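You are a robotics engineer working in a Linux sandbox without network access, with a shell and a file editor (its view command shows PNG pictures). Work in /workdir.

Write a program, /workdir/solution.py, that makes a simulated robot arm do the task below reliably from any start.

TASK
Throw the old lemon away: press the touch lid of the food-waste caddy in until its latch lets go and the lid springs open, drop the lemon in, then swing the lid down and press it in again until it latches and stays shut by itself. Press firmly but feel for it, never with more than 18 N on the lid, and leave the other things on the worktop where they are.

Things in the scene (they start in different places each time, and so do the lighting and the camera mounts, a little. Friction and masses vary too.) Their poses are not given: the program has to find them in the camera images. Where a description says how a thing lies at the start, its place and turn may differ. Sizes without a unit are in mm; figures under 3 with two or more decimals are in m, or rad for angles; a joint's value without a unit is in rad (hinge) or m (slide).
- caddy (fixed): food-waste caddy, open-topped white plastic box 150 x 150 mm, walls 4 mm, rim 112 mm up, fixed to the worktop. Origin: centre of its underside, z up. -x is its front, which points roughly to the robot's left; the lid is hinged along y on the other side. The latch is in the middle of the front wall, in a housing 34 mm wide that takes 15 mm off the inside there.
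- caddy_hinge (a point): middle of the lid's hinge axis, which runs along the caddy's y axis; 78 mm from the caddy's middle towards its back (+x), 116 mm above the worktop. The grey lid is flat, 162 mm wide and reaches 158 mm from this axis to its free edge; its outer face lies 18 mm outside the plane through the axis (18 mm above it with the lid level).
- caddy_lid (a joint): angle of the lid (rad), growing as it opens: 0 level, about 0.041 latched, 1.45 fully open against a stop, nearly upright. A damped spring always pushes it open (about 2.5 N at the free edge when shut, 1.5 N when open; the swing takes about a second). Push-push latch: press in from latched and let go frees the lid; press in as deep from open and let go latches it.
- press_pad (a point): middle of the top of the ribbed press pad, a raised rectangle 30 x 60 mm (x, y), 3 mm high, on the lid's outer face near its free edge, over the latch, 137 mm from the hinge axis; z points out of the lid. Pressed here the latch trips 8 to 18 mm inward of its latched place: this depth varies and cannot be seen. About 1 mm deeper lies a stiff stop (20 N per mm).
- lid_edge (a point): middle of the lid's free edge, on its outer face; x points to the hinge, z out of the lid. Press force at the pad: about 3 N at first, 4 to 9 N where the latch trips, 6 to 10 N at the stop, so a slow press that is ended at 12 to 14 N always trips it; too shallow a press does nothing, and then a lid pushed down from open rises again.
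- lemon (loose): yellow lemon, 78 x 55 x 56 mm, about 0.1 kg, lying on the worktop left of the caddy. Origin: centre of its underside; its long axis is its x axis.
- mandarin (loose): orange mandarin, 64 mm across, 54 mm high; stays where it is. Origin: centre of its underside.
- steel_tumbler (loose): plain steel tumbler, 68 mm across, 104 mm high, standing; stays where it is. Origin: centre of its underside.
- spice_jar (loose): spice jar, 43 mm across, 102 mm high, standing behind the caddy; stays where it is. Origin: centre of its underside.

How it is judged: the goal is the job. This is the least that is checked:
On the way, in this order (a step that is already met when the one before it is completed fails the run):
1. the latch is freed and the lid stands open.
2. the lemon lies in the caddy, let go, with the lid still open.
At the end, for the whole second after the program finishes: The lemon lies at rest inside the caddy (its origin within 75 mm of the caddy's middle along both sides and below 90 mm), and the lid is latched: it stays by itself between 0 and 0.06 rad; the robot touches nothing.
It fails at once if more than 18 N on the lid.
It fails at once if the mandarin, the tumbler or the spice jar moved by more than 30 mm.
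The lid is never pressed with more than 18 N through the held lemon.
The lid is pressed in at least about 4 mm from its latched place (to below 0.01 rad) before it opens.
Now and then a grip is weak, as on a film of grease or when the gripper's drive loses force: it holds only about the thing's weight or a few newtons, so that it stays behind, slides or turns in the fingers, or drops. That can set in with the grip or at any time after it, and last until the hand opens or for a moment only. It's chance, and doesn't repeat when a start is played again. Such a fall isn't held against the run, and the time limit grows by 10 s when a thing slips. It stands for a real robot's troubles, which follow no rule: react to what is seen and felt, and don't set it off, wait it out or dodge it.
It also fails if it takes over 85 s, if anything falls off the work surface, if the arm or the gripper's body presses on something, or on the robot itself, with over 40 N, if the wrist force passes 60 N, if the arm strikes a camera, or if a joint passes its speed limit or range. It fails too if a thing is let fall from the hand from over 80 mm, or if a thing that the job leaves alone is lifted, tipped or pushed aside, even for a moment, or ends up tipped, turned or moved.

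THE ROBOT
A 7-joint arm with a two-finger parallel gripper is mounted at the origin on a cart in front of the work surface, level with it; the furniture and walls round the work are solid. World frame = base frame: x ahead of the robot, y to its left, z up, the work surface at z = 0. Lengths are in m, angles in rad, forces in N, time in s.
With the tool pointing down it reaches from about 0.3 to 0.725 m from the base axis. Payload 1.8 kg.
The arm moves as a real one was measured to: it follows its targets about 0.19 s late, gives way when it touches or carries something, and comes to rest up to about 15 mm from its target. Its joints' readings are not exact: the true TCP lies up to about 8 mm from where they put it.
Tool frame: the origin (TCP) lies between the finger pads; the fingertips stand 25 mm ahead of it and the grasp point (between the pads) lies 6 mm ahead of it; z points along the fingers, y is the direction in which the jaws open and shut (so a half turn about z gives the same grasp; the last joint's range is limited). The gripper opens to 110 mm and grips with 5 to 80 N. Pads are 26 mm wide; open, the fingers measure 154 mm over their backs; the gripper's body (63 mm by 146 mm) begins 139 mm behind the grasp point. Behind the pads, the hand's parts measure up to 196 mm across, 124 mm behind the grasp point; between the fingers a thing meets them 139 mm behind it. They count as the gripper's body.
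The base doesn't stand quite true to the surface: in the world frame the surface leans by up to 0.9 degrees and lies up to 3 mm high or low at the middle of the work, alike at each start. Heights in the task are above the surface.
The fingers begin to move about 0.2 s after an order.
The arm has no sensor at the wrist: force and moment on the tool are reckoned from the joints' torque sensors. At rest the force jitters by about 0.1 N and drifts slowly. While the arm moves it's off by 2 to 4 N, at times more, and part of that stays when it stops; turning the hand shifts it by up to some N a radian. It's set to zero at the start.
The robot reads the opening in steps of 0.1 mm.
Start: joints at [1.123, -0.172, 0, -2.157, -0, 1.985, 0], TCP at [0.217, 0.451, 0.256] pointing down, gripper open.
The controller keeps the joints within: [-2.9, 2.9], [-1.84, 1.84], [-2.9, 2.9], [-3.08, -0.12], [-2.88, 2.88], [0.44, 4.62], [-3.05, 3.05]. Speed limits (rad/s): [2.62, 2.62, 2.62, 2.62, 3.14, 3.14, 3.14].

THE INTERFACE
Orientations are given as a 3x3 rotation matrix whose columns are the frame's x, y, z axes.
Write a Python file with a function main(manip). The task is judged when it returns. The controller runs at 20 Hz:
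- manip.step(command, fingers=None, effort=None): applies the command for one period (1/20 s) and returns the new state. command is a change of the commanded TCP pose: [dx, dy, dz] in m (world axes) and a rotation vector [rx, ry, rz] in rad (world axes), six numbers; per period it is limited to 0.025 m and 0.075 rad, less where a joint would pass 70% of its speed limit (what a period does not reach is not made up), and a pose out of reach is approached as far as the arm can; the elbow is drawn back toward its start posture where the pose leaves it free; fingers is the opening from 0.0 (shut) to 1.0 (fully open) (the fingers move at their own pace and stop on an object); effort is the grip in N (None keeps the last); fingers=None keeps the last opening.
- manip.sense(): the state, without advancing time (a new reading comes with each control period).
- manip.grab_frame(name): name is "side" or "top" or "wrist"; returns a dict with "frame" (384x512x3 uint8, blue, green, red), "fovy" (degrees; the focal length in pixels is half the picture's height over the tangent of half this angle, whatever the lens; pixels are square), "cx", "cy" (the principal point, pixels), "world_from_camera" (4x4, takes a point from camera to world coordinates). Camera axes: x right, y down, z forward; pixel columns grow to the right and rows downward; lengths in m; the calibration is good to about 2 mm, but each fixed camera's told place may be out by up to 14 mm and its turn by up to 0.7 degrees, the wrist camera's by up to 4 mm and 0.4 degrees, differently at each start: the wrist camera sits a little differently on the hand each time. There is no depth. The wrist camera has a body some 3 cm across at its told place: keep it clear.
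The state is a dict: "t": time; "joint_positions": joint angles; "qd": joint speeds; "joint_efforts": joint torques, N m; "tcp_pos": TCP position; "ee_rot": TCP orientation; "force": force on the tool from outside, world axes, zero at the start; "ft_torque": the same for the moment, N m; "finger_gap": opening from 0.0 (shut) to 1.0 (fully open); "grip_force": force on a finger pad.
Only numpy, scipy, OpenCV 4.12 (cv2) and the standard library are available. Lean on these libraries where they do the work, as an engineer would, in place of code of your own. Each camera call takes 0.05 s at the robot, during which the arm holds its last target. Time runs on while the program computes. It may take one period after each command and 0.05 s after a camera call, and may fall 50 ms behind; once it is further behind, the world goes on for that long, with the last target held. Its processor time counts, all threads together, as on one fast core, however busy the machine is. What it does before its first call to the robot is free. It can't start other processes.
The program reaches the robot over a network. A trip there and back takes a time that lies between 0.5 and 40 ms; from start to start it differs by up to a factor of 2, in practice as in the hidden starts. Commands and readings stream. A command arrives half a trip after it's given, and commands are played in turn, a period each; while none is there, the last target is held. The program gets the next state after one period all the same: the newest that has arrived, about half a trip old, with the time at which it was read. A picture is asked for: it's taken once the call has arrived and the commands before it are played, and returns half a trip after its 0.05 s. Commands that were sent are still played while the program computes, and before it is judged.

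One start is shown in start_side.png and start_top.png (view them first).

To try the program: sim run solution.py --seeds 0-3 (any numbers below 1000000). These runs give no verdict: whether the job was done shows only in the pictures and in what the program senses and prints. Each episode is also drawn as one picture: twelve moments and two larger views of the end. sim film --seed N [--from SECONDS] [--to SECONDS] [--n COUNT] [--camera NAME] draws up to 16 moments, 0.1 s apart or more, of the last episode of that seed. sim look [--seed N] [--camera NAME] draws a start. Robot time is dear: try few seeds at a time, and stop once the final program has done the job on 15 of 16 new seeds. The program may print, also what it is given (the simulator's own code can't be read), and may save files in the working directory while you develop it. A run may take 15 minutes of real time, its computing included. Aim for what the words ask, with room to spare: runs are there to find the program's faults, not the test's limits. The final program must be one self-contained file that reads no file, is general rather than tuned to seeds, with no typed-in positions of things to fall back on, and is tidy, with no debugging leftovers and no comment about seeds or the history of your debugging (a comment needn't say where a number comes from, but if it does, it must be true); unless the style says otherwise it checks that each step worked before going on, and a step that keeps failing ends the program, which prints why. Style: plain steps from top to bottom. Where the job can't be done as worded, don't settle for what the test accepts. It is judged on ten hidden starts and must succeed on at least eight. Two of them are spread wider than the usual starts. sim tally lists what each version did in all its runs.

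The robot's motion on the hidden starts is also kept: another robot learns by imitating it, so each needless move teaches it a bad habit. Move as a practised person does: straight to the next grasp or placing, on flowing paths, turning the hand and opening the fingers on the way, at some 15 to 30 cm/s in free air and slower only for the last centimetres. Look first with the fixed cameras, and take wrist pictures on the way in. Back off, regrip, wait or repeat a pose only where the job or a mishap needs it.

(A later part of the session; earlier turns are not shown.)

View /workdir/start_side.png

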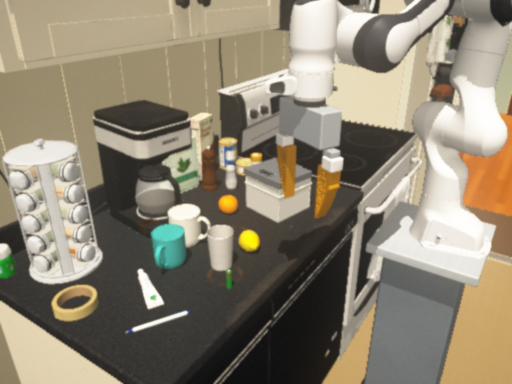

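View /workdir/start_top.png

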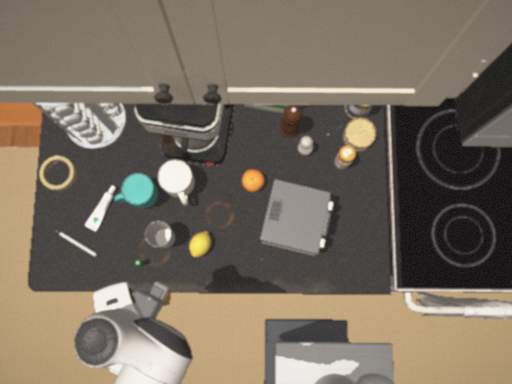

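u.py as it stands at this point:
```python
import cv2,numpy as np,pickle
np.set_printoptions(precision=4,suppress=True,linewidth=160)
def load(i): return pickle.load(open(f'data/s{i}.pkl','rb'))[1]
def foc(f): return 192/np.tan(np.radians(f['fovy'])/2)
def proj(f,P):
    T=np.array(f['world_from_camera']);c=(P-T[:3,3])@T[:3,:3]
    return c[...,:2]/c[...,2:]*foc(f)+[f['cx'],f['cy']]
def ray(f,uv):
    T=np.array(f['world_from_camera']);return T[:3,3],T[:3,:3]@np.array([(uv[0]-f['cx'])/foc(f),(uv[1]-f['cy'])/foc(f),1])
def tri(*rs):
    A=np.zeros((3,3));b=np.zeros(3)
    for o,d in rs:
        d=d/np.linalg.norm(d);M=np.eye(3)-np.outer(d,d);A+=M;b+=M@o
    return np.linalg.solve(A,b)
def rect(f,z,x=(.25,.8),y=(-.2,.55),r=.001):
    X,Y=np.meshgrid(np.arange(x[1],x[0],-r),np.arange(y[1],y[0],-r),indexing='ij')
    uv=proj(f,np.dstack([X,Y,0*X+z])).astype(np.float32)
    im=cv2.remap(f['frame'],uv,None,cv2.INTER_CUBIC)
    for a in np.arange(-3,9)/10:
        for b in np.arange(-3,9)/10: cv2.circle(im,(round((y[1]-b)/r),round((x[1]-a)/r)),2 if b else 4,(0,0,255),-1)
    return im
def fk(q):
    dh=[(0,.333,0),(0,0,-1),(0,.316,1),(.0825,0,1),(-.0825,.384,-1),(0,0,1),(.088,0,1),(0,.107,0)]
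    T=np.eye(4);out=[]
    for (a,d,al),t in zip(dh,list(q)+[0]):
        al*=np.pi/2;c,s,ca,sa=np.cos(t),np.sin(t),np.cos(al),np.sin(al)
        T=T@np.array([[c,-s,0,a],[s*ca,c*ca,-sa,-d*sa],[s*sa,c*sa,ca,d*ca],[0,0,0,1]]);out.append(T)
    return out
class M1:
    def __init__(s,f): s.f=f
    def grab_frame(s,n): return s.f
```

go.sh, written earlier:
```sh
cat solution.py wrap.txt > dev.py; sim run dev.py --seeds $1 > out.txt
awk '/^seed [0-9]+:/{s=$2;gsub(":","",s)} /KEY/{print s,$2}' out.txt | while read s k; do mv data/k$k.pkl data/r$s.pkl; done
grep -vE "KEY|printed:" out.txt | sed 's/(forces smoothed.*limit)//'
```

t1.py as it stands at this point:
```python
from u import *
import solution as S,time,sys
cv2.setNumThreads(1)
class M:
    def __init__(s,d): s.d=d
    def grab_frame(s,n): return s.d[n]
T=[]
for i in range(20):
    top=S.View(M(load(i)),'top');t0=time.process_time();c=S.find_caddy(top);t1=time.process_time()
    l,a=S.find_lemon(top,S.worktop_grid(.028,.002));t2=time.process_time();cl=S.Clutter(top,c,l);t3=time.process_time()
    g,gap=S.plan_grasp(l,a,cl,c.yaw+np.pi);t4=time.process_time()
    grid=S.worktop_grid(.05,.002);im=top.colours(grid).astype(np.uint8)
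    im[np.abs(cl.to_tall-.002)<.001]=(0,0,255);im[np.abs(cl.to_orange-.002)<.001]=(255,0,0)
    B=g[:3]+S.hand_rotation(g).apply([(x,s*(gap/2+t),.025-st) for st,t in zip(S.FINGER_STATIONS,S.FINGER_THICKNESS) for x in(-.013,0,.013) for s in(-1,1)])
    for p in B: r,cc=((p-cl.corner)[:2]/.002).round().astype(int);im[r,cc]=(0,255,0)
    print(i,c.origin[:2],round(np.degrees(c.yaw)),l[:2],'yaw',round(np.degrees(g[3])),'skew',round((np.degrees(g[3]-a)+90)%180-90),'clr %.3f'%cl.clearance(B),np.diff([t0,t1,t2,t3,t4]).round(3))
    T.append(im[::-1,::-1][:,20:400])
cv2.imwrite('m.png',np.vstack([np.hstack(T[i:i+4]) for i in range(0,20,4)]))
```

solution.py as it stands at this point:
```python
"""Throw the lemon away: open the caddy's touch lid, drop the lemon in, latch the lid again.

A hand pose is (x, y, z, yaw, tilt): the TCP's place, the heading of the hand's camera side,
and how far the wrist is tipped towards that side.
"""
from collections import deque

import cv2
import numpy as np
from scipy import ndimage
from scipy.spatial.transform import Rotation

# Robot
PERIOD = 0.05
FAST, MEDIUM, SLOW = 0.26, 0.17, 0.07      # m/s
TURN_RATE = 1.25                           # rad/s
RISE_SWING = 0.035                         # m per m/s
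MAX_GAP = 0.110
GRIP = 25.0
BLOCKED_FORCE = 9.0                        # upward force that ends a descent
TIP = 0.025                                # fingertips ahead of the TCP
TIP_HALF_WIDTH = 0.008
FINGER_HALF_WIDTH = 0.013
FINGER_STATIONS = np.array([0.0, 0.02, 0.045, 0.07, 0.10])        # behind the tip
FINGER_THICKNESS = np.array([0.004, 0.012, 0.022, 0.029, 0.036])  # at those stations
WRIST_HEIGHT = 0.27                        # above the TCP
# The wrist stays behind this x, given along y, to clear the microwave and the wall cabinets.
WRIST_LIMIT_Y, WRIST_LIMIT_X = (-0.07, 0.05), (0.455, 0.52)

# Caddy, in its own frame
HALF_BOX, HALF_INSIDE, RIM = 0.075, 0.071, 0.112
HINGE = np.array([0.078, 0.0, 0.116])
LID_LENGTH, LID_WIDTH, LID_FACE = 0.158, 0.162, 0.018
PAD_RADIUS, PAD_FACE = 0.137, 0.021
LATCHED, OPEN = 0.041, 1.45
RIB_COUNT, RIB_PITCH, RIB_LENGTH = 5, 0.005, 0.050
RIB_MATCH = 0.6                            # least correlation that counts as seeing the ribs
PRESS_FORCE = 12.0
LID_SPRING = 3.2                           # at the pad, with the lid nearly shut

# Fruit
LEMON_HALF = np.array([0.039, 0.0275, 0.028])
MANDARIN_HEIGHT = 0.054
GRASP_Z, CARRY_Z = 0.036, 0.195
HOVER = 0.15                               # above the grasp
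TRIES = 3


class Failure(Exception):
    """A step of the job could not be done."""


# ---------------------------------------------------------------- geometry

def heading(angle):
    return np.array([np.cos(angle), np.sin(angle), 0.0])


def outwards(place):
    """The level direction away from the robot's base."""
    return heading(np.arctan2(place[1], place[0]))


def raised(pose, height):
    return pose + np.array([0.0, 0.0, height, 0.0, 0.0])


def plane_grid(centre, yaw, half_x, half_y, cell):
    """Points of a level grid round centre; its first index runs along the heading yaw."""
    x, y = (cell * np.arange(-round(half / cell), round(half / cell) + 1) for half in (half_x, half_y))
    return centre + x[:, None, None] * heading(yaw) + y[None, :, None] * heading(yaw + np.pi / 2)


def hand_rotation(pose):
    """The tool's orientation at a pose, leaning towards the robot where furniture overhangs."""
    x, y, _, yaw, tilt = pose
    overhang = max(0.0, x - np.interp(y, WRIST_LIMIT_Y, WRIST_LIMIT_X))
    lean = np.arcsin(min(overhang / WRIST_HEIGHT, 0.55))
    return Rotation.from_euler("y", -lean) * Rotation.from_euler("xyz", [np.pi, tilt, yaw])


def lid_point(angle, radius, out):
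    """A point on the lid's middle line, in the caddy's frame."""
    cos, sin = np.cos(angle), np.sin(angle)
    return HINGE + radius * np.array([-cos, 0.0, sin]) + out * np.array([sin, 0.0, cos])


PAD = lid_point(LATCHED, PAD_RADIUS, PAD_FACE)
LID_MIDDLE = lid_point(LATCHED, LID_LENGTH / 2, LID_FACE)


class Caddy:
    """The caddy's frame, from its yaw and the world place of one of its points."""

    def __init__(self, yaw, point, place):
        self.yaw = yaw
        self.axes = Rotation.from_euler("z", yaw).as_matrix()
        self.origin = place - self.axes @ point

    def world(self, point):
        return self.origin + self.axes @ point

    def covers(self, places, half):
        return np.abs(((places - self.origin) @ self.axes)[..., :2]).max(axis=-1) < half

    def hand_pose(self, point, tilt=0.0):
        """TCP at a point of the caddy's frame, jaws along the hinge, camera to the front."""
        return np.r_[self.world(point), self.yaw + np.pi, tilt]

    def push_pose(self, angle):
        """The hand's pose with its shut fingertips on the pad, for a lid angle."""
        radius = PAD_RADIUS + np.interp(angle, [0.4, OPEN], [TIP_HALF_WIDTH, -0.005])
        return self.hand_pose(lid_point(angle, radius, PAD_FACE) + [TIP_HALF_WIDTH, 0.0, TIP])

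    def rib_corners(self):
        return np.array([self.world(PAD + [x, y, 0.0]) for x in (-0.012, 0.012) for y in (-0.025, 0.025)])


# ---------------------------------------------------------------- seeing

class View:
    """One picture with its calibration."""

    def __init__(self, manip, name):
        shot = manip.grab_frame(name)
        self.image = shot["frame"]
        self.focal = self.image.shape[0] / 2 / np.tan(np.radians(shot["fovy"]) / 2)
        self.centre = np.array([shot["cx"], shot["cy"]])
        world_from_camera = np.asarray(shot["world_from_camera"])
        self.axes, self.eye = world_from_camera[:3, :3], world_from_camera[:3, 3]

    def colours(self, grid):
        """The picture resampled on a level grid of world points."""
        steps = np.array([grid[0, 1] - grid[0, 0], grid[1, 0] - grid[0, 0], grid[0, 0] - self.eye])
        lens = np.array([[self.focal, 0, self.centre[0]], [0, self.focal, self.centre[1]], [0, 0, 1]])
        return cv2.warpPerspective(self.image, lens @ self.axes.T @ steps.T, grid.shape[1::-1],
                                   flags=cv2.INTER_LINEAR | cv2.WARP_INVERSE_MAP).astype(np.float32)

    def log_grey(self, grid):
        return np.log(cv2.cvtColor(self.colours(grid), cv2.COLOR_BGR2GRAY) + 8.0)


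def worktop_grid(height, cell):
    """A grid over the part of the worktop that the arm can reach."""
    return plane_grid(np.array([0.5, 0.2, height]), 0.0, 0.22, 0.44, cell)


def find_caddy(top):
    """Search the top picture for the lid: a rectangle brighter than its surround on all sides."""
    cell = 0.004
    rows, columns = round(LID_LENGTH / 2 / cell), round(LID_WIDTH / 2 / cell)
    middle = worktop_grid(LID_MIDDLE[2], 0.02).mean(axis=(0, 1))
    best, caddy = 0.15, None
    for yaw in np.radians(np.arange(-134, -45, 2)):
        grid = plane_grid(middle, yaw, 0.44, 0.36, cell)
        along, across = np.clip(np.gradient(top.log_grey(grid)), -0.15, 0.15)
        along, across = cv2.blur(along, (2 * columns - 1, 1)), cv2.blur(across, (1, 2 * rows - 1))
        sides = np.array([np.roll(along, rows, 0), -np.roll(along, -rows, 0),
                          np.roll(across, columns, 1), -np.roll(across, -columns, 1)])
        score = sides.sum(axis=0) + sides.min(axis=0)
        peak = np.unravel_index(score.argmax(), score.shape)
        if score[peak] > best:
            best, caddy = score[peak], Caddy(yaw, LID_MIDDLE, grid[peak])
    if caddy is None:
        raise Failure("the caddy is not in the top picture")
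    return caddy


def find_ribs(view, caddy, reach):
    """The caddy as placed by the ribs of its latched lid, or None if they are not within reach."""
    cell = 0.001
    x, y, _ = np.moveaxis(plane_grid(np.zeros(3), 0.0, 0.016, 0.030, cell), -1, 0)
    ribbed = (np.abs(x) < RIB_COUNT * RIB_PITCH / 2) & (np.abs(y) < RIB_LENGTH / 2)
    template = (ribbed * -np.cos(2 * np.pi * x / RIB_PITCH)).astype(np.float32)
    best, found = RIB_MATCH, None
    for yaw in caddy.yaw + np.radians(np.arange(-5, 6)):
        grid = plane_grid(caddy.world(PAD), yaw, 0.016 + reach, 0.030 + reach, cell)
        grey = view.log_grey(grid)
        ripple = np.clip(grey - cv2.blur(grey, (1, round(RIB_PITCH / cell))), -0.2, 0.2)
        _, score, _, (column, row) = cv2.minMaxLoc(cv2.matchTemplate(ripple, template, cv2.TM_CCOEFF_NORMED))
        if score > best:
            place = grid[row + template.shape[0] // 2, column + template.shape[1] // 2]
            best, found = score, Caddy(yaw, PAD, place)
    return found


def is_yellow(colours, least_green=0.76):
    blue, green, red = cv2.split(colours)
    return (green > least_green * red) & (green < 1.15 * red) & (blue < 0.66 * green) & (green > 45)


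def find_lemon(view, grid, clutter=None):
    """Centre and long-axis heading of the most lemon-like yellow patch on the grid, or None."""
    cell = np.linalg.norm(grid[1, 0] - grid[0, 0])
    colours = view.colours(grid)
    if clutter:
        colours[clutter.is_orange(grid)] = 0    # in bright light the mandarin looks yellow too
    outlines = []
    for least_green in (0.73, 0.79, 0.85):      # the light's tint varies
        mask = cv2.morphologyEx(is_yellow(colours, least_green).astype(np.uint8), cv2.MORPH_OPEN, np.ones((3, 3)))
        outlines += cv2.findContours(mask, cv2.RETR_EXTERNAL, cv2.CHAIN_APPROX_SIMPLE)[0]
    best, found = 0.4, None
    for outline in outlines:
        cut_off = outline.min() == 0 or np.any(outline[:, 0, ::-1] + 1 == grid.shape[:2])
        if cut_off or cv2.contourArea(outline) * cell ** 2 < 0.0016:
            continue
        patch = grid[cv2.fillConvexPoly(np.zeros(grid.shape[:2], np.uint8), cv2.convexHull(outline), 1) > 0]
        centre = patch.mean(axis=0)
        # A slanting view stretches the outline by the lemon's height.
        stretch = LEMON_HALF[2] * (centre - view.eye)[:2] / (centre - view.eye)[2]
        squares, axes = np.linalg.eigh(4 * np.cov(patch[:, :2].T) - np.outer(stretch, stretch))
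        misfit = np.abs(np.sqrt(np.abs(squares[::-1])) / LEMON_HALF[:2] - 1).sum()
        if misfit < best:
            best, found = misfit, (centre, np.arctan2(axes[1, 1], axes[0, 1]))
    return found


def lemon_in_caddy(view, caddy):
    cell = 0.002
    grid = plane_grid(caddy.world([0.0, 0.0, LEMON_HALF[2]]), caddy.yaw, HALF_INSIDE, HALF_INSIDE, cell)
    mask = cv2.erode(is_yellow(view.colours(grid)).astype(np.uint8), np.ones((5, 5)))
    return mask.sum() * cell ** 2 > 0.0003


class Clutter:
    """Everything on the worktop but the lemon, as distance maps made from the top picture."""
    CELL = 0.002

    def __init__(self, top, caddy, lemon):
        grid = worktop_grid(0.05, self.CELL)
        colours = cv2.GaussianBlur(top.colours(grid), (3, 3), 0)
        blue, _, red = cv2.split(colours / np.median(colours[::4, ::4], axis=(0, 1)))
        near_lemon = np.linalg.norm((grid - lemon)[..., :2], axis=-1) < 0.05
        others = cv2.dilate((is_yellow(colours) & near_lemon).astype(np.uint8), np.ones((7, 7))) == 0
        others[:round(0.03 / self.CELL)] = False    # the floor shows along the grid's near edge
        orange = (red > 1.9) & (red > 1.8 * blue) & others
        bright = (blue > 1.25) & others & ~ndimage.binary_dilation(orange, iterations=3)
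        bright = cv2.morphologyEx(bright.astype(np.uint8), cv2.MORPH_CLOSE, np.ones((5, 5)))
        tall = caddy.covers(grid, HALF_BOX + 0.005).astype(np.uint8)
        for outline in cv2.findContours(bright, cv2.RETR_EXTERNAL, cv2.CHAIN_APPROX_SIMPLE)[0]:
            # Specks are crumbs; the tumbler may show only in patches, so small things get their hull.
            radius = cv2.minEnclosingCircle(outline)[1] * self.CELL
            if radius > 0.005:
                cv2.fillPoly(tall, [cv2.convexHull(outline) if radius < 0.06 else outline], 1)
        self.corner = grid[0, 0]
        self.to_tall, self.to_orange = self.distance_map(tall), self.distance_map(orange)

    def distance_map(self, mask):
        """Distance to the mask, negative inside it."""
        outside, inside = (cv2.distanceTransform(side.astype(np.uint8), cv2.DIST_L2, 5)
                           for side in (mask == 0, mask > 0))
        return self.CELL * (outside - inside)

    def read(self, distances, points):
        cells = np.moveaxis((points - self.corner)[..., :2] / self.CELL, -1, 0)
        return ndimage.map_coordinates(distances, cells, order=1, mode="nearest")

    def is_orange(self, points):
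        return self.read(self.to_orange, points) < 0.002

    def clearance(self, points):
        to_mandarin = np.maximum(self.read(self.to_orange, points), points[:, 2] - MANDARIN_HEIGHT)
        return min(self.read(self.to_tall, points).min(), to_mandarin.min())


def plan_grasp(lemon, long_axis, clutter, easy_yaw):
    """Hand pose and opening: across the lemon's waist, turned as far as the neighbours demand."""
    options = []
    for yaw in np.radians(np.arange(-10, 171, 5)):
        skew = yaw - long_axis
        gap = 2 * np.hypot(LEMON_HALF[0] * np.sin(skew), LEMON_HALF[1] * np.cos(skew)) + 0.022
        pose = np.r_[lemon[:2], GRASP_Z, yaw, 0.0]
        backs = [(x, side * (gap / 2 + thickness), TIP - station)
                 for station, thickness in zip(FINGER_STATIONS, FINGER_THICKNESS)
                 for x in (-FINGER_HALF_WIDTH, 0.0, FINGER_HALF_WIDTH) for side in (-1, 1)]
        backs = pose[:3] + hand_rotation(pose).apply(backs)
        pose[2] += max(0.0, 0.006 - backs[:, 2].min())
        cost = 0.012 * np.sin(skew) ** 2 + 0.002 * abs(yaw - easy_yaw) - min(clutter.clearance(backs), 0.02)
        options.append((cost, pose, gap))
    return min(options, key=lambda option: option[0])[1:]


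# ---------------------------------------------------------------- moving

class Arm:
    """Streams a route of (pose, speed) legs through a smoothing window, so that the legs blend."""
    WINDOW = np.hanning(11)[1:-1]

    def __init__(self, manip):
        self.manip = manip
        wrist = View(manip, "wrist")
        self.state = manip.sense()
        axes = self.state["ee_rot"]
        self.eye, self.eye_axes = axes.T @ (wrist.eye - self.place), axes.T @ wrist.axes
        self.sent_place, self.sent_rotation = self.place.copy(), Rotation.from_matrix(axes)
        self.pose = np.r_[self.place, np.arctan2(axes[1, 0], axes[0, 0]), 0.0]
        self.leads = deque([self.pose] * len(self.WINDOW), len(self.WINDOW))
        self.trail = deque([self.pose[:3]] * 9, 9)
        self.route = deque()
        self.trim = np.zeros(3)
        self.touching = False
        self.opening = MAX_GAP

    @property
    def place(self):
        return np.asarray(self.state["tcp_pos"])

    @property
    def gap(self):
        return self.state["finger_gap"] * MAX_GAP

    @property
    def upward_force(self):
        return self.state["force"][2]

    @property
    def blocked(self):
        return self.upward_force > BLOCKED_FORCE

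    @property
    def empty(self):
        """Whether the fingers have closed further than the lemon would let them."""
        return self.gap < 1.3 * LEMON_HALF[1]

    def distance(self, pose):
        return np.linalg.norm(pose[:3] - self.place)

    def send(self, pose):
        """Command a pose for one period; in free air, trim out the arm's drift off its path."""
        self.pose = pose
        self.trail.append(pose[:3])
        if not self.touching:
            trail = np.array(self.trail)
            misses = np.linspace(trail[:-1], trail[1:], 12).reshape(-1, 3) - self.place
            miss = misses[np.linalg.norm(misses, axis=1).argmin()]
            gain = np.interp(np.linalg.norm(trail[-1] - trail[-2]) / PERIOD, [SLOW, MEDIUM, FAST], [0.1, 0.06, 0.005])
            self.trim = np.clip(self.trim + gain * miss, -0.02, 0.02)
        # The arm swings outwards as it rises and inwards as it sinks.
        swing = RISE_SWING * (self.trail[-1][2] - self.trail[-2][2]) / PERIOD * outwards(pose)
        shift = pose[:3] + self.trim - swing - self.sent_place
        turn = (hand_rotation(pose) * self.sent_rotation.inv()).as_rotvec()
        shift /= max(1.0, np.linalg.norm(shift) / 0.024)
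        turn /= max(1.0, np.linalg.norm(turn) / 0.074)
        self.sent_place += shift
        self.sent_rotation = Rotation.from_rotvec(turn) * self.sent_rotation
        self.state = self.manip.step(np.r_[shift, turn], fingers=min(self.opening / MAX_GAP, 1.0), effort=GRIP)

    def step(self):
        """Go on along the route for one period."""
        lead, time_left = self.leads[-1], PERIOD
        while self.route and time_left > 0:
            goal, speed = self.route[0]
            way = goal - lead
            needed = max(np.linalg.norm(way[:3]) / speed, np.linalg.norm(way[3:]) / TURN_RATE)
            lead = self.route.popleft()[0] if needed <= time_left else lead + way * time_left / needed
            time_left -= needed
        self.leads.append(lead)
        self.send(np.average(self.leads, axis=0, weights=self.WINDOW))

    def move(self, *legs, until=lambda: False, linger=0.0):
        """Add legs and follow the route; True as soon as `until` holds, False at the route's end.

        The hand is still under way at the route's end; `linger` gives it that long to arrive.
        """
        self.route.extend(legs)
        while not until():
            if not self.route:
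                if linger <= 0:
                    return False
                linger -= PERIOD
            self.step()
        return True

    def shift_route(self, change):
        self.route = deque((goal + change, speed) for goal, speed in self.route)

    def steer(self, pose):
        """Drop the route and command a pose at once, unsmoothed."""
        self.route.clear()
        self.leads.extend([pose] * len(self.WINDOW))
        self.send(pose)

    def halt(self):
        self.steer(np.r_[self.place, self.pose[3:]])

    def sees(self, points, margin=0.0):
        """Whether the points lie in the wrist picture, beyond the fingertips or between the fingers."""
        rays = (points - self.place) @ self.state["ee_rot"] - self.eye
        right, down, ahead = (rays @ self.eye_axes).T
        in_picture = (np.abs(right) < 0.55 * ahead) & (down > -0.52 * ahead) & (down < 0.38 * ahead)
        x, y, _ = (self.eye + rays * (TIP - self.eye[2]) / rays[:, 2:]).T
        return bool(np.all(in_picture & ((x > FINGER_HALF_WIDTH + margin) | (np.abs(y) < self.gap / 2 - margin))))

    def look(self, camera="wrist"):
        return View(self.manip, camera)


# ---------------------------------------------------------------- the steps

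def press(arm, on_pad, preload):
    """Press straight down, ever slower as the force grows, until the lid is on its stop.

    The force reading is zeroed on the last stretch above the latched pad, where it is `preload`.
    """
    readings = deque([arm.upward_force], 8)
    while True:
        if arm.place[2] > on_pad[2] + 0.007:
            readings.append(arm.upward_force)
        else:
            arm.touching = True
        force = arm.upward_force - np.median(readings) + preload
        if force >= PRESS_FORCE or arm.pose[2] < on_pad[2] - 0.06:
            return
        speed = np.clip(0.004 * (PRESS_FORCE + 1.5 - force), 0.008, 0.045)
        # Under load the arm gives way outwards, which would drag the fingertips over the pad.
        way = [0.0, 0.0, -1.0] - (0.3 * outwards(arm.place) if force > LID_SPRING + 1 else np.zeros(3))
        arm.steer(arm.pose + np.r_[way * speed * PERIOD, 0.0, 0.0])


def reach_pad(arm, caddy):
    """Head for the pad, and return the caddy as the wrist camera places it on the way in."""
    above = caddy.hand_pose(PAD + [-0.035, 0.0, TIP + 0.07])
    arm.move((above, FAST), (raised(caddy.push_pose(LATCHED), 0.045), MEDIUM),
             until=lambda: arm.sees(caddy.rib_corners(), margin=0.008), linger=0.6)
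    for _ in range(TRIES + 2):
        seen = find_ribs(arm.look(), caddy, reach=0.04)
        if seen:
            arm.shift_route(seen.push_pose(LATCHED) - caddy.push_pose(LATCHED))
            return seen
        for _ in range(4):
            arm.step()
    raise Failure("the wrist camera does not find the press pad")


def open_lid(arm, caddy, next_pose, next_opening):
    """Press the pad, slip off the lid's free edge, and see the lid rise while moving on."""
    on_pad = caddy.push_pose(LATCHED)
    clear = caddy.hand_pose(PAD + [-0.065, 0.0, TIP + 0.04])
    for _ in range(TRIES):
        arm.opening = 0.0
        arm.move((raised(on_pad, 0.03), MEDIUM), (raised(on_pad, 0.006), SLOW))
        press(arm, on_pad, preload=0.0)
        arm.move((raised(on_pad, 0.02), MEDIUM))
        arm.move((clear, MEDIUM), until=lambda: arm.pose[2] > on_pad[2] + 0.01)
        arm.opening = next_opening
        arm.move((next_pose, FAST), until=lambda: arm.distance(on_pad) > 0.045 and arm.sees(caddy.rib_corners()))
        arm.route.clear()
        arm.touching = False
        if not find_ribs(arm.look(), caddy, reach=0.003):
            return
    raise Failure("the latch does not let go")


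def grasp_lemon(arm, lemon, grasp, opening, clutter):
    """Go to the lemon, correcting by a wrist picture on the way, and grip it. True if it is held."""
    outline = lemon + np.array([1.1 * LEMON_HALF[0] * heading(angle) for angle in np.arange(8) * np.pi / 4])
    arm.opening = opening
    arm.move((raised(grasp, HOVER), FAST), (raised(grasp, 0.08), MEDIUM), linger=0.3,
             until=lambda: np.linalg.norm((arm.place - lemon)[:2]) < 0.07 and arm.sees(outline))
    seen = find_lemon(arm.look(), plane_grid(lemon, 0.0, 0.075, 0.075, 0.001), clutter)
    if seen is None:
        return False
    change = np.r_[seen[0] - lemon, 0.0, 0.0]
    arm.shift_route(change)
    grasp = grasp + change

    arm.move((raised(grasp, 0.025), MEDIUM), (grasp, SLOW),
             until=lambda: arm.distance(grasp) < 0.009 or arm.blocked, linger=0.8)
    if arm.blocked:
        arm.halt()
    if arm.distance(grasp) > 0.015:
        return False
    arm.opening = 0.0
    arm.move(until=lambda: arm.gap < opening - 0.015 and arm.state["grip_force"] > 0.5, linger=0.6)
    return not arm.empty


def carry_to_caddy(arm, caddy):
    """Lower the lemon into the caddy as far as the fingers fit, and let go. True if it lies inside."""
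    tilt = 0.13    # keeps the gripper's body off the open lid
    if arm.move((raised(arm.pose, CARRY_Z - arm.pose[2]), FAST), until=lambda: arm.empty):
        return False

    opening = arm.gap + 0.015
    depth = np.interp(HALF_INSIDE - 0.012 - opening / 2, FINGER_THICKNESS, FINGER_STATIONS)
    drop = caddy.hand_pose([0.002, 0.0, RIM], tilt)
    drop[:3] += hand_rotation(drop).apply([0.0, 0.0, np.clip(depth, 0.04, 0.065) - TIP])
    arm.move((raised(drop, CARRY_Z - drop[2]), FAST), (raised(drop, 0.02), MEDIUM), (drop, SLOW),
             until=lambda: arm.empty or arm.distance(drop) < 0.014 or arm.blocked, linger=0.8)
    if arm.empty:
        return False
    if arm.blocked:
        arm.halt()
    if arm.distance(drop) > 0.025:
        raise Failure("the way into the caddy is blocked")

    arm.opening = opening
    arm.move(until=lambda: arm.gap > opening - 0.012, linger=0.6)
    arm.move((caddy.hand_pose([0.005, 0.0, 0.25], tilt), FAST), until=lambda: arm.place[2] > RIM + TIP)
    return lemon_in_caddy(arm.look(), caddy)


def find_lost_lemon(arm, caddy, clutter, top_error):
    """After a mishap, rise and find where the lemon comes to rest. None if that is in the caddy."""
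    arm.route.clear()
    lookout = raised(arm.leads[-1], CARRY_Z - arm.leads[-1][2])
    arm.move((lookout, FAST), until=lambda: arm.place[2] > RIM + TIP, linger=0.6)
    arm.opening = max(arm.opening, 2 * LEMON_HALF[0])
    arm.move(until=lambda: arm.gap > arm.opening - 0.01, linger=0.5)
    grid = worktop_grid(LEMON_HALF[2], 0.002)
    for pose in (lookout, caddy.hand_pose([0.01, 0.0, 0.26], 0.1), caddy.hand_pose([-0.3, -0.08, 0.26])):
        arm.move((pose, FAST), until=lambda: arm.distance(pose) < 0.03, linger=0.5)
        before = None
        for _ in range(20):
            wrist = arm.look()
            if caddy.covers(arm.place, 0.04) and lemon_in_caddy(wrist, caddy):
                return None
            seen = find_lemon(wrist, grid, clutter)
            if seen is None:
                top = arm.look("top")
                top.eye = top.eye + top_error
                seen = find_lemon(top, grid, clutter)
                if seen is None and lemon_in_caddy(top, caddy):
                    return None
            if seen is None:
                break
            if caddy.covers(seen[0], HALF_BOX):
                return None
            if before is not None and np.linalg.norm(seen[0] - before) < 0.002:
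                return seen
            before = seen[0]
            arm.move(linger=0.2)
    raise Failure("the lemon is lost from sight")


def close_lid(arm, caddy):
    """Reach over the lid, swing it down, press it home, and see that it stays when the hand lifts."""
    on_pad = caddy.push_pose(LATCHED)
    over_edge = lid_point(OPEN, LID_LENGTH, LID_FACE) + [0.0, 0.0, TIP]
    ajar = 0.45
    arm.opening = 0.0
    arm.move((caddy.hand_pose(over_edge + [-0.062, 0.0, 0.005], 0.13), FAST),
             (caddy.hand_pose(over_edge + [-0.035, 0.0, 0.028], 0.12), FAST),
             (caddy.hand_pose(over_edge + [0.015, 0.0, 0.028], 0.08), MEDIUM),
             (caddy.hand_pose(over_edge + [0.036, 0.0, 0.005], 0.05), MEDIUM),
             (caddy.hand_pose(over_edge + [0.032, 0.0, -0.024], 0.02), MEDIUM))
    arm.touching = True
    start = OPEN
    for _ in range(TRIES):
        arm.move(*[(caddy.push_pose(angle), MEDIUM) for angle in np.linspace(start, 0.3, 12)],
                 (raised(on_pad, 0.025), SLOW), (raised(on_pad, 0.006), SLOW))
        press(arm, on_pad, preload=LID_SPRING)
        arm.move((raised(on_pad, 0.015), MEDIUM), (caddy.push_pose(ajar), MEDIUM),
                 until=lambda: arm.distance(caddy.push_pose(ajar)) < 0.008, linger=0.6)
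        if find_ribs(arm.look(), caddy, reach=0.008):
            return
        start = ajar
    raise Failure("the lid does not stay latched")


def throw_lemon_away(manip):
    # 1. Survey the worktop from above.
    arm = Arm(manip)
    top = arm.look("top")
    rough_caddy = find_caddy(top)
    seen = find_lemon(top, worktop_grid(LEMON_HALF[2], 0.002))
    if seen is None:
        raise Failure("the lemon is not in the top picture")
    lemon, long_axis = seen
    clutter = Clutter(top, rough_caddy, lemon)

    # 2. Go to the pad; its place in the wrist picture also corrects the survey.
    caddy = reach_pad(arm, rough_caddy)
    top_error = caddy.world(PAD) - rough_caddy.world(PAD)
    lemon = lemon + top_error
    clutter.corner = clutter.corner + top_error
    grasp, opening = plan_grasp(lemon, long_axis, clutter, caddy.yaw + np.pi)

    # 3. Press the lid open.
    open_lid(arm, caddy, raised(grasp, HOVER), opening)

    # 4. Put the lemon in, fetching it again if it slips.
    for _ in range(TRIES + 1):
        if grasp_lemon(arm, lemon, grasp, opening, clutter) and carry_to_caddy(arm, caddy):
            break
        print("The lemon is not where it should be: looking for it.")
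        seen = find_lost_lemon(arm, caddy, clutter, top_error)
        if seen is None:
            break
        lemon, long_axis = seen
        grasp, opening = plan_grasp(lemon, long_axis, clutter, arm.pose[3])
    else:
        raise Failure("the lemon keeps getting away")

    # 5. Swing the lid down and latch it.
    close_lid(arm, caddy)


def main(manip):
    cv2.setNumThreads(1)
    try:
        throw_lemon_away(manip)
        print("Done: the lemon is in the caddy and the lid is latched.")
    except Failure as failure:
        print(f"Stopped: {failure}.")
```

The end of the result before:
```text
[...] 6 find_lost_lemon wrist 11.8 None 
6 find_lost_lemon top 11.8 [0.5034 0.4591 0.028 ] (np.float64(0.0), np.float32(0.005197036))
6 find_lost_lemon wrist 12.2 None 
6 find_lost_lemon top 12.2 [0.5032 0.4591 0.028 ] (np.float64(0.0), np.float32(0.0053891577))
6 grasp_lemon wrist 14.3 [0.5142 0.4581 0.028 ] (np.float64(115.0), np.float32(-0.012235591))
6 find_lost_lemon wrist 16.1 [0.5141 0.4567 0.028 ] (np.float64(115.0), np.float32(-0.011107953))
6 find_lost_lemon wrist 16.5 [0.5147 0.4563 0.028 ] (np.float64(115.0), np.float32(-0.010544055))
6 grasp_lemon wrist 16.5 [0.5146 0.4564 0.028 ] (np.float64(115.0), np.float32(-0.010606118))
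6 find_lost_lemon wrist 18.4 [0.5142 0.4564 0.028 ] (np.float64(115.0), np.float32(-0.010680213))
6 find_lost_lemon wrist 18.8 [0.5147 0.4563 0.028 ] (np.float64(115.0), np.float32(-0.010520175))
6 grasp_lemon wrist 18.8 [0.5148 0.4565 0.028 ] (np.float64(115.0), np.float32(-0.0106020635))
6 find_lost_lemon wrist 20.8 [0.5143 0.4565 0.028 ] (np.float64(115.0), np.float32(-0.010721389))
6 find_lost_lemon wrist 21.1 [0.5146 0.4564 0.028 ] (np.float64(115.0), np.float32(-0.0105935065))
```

```bash
cd /workdir; python3 - <<'E'
from u import *
import solution as S
T=[]
for i in range(20):
    top=S.View(M1(load(i)['top']),'');g=S.worktop_grid(.05,.002);c=cv2.GaussianBlur(top.colours(g),(3,3),0)
    r=c/np.median(c[::4,::4],axis=(0,1));im=np.clip(r*130,0,255).astype(np.uint8)
    d=(r[...,0]<.7).astype(np.uint8)
    cv2.drawContours(im,cv2.findContours(d,0,1)[0],-1,(0,0,255),1)
    T.append(cv2.resize(im[::-1,::-1][:130,60:250],None,fx=2,fy=2))
cv2.imwrite('m.png',np.vstack([np.hstack(T[i:i+4]) for i in range(0,20,4)]))
E
```

View /workdir/m.png

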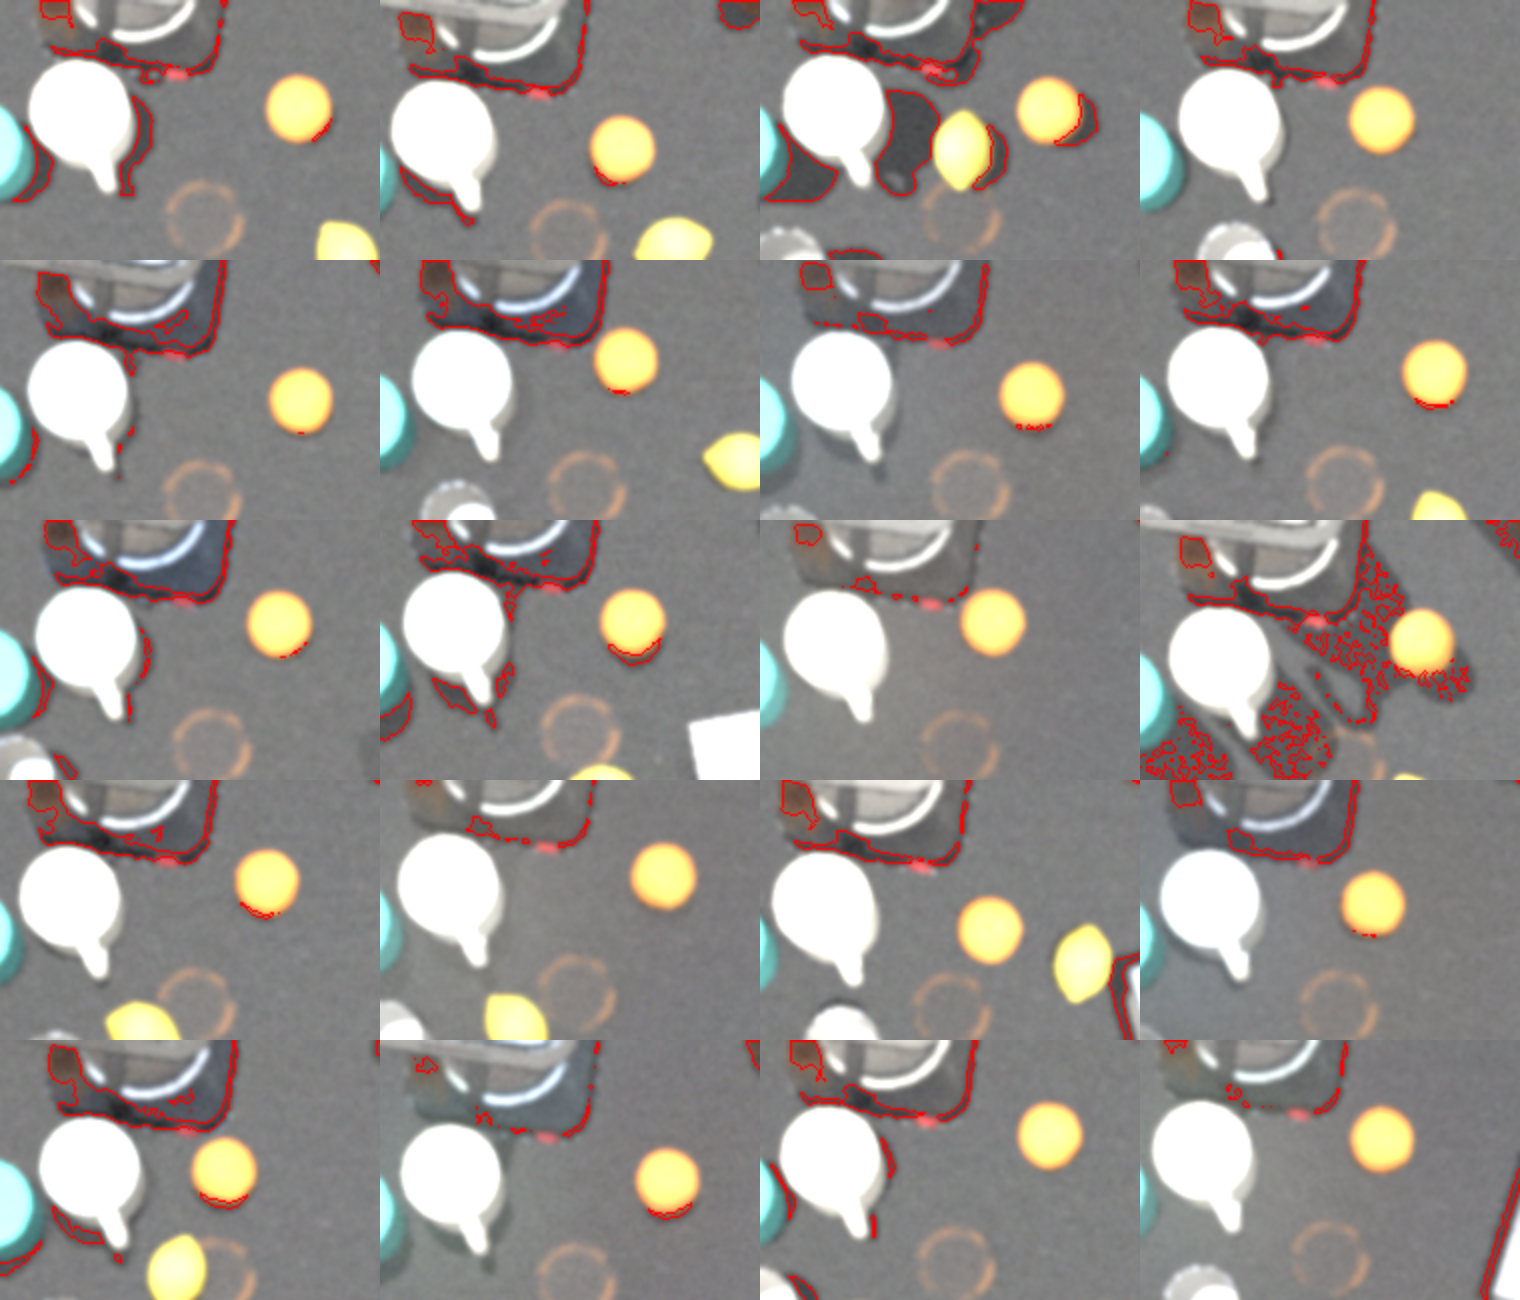

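```bash
cd /workdir; python3 - <<'E'
s=open('solution.py').read()
def rep(a,b):
    global s
    assert s.count(a)==1,a
    s=s.replace(a,b)
def block(a,b,new):
    global s
    s=s[:s.index(a)]+new+s[s.index(b):]
rep('''# The wrist stays behind''','''
# Fixed furniture to keep clear of
# The wrist stays behind''')
rep('''(0.455, 0.52)
''','''(0.455, 0.52)
COFFEE_MACHINE_ZONE = (0.63, 0.295), (0.9, 0.5)    # least and greatest x, y
''')
rep('''LATCHED, OPEN = 0.041, 1.45
''','''LATCHED, OPEN = 0.041, 1.45
OPEN_LID_ZONE = (0.058, -LID_WIDTH / 2), (0.097, LID_WIDTH / 2)
''')
rep('''def hand_rotation''','''def zone_distance(points, zone):
    """The least level distance of the points from a rectangle, negative inside it."""
    return np.maximum(zone[0] - points[:, :2], points[:, :2] - zone[1]).max(axis=1).min()


def hand_rotation''')
rep('''    def covers(self, places, half):
        return np.abs(((places - self.origin) @ self.axes)[..., :2])''','''    def local(self, places):
        return (places - self.origin) @ self.axes

    def covers(self, places, half):
        return np.abs(self.local(places)[..., :2])''')
block("def plan_grasp","# ---------------------------------------------------------------- moving",'''def plan_grasp(lemon, long_axis, caddy, clutter, easy_yaw):
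    """Hand pose and opening: across the lemon's waist, turned as far as the neighbours demand."""
    options = []
    for yaw, slack in product(np.radians(np.arange(-10, 171, 5)), (0.022, 0.012)):
        skew = yaw - long_axis
        gap = 2 * np.hypot(LEMON_HALF[0] * np.sin(skew), LEMON_HALF[1] * np.cos(skew)) + slack
        pose = np.r_[lemon[:2], GRASP_Z, yaw, 0.0]
        fingers = [(x, side * (gap / 2 + thickness), TIP - station)
                   for station, thickness in zip(FINGER_STATIONS, FINGER_THICKNESS)
                   for x in (-FINGER_HALF_WIDTH, 0.0, FINGER_HALF_WIDTH) for side in (-1, 1)]
        body = [(x, side * (gap / 2 + 0.043), -0.118) for x in (-0.032, 0.032) for side in (-1, 1)]
        camera = [(0.09, 0.0, -0.195)]
        hand = pose[:3] + hand_rotation(pose).apply(fingers + body + camera)
        pose[2] += max(0.0, 0.006 - hand[:, 2].min())
        room = min(clutter.clearance(hand[:len(fingers)]), zone_distance(hand, COFFEE_MACHINE_ZONE),
                   zone_distance(caddy.local(hand), OPEN_LID_ZONE))
        cost = 0.012 * np.sin(skew) ** 2 + 0.002 * abs(yaw - easy_yaw) - 0.4 * slack - min(room, 0.02)
        if room > -0.005:    # seen aslant, the neighbours look a little larger than they are
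            options.append((cost, pose, gap))
    if not options:
        raise Failure("there is no room for the fingers round the lemon")
    return min(options, key=lambda option: option[0])[1:]


''')
rep("from collections import deque\n","from collections import deque\nfrom itertools import product\n")
s=s.replace("plan_grasp(lemon, long_axis, clutter,","plan_grasp(lemon, long_axis, caddy, clutter,")
rep('''    def look(self''','''    def search(self, find):
        """What `find` makes of a wrist picture; if nothing, it gets a few more along the way."""
        for _ in range(TRIES + 1):
            found = find(self.look())
            if found:
                return found
            for _ in range(4):
                self.step()
        return None

    def look(self''')
block("    for _ in range(TRIES + 2):\n        seen = find_ribs","def open_lid",'''    seen = arm.search(lambda view: find_ribs(view, caddy, reach=0.045))
    if seen is None:
        raise Failure("the wrist camera does not find the press pad")
    arm.shift_route(seen.push_pose(LATCHED) - caddy.push_pose(LATCHED))
    return seen


''')
rep("find_lemon(arm.look(), plane_grid(lemon, 0.0, 0.075, 0.075, 0.001), clutter)","arm.search(lambda view: find_lemon(view, plane_grid(lemon, 0.0, 0.075, 0.075, 0.001), clutter))")
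rep('''def carry_to_caddy''','''def carry_to_caddy''')
open('solution.py','w').write(s)
E
sed -i 's/plan_grasp(l,a,cl/plan_grasp(l,a,c,cl/; s/.clr %.3f./round(gap,3),&/' t1.py; python3 t1.py | cut -d'[' -f3- ; bash go.sh 100-107 | grep -v drawn; python3 summ.py $(seq 100 107)
```

View /workdir/m.png

```text
0.4668 0.1719] yaw 40 skew 4 0.077 clr 0.051 [0.14  0.014 0.031 0.026]
0.4764 0.2281] yaw 90 skew -16 0.079 clr 0.020 [0.118 0.009 0.026 0.021]
0.5755 0.3198] yaw 170 skew -8 0.068 clr 0.014 [0.129 0.008 0.029 0.022]
0.3594 0.3286] yaw 30 skew 3 0.077 clr 0.075 [0.127 0.009 0.032 0.014]
0.4281 0.4041] yaw 65 skew -10 0.078 clr 0.026 [0.125 0.009 0.027 0.018]
0.5228 0.1576] yaw 80 skew -2 0.077 clr 0.059 [0.124 0.009 0.026 0.018]
0.3892 0.3033] yaw 55 skew 3 0.077 clr 0.103 [0.131 0.01  0.028 0.017]
0.4545 0.2211] yaw 25 skew 6 0.077 clr 0.060 [0.126 0.01  0.034 0.018]
0.3594 0.2328] yaw 25 skew 3 0.077 clr 0.051 [0.14  0.009 0.028 0.018]
0.4478 0.2956] yaw 70 skew 3 0.077 clr 0.044 [0.138 0.008 0.029 0.029]
0.4273 0.3812] yaw 105 skew -3 0.077 clr 0.022 [0.13  0.009 0.027 0.018]
0.4314 0.2467] yaw 30 skew 7 0.077 clr 0.093 [0.128 0.008 0.031 0.018]
0.4718 0.3803] yaw 80 skew 11 0.078 clr 0.022 [0.143 0.008 0.03  0.021]
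0.4761 0.3875] yaw 45 skew 4 0.077 clr 0.023 [0.127 0.009 0.029 0.018]
0.5422 0.1982] yaw 30 skew 43 0.089 clr 0.023 [0.121 0.009 0.026 0.017]
0.4238 0.3004] yaw 145 skew -4 0.077 clr 0.074 [0.13  0.01  0.03  0.017]
0.4906 0.346 ] yaw 10 skew 27 0.083 clr 0.018 [0.121 0.009 0.029 0.024]
0.3986 0.4353] yaw 160 skew 31 0.084 clr 0.023 [0.135 0.007 0.03  0.019]
0.4297 0.4188] yaw 60 skew 4 0.077 clr 0.033 [0.111 0.007 0.023 0.013]
0.412  0.2305] yaw 150 skew -3 0.077 clr 0.053 [0.102 0.007 0.027 0.014]
seed 100: ran (18.07 s)
  peaks : {'wrist_N': 13.77, 'joint_speed': 0.32}
    Done: the lemon is in the caddy and the lid is latched.
seed 101: ran (17.68 s, 0.06 s of it while the program computed)
  peaks : {'wrist_N': 12.54, 'joint_speed': 0.28}
    Done: the lemon is in the caddy and the lid is latched.
seed 102: ran (18.07 s)
  peaks : {'wrist_N': 12.83, 'joint_speed': 0.27}
    Done: the lemon is in the caddy and the lid is latched.
seed 103: ran (18.45 s, 0.05 s of it while the program computed)
  peaks : {'wrist_N': 12.88, 'joint_speed': 0.34}
    Done: the lemon is in the caddy and the lid is latched.
seed 104: ran (18.45 s)
  peaks : {'wrist_N': 12.94, 'joint_speed': 0.23}
    Done: the lemon is in the caddy and the lid is latched.
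seed 105: ran (18.67 s)
  peaks : {'wrist_N': 13.34, 'joint_speed': 0.46}
    Done: the lemon is in the caddy and the lid is latched.
seed 106: ran (17.67 s)
  peaks : {'wrist_N': 13.21, 'joint_speed': 0.33}
    Done: the lemon is in the caddy and the lid is latched.
seed 107: ran (18.53 s)
  peaks : {'wrist_N': 12.65, 'joint_speed': 0.49}
    Done: the lemon is in the caddy and the lid is latched.
8 run
100: n8 ribs 0.81 err [7. 9.] 0 open [0.19] shut [(0.81, 1)] lem [2. 3.] dev 5 gap 51-51 minG 25 | tare 1.7 zmin 153 | tare 4.0 zmin 153
101: n7 ribs 0.83 err [ 5. -7.] -2 open [0.21] shut [(0.77, 3)] lem [-1.  3.] dev 4 gap 51-51 minG 25 | tare 1.2 zmin 156 | tare 2.9 zmin 156
102: n7 ribs 0.82 err [-10.  -9.] 1 open [0.28] shut [(0.89, 1)] lem [ 4. -4.] dev 7 gap 52-52 minG 25 | tare 1.1 zmin 156 | tare 3.3 zmin 155
103: n7 ribs 0.90 err [  5. -33.] -2 open [0.21] shut [(0.84, 2)] lem [2. 3.] dev 6 gap 51-51 minG 25 | tare 0.4 zmin 149 | tare 2.7 zmin 149
104: n7 ribs 0.91 err [ 16. -15.] -2 open [0.41] shut [(0.96, 2)] lem [2. 5.] dev 5 gap 50-50 minG 25 | tare 0.5 zmin 155 | tare 3.6 zmin 155
105: n7 ribs 0.84 err [  0. -26.] -1 open [0.09] shut [(0.89, 3)] lem [-8.  1.] dev 6 gap 52-52 minG 25 | tare 0.7 zmin 156 | tare 2.4 zmin 156
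106: n7 ribs 0.93 err [13.  4.] 1 open [0.25] shut [(0.88, 2)] lem [-5. -1.] dev 3 gap 50-50 minG 25 | tare 0.8 zmin 150 | tare 4.2 zmin 150
107: n7 ribs 0.87 err [8. 8.] 3 open [0.28] shut [(0.87, 3)] lem [2. 3.] dev 5 gap 50-50 minG 25 | tare 0.9 zmin 150 | tare 3.4 zmin 150
```

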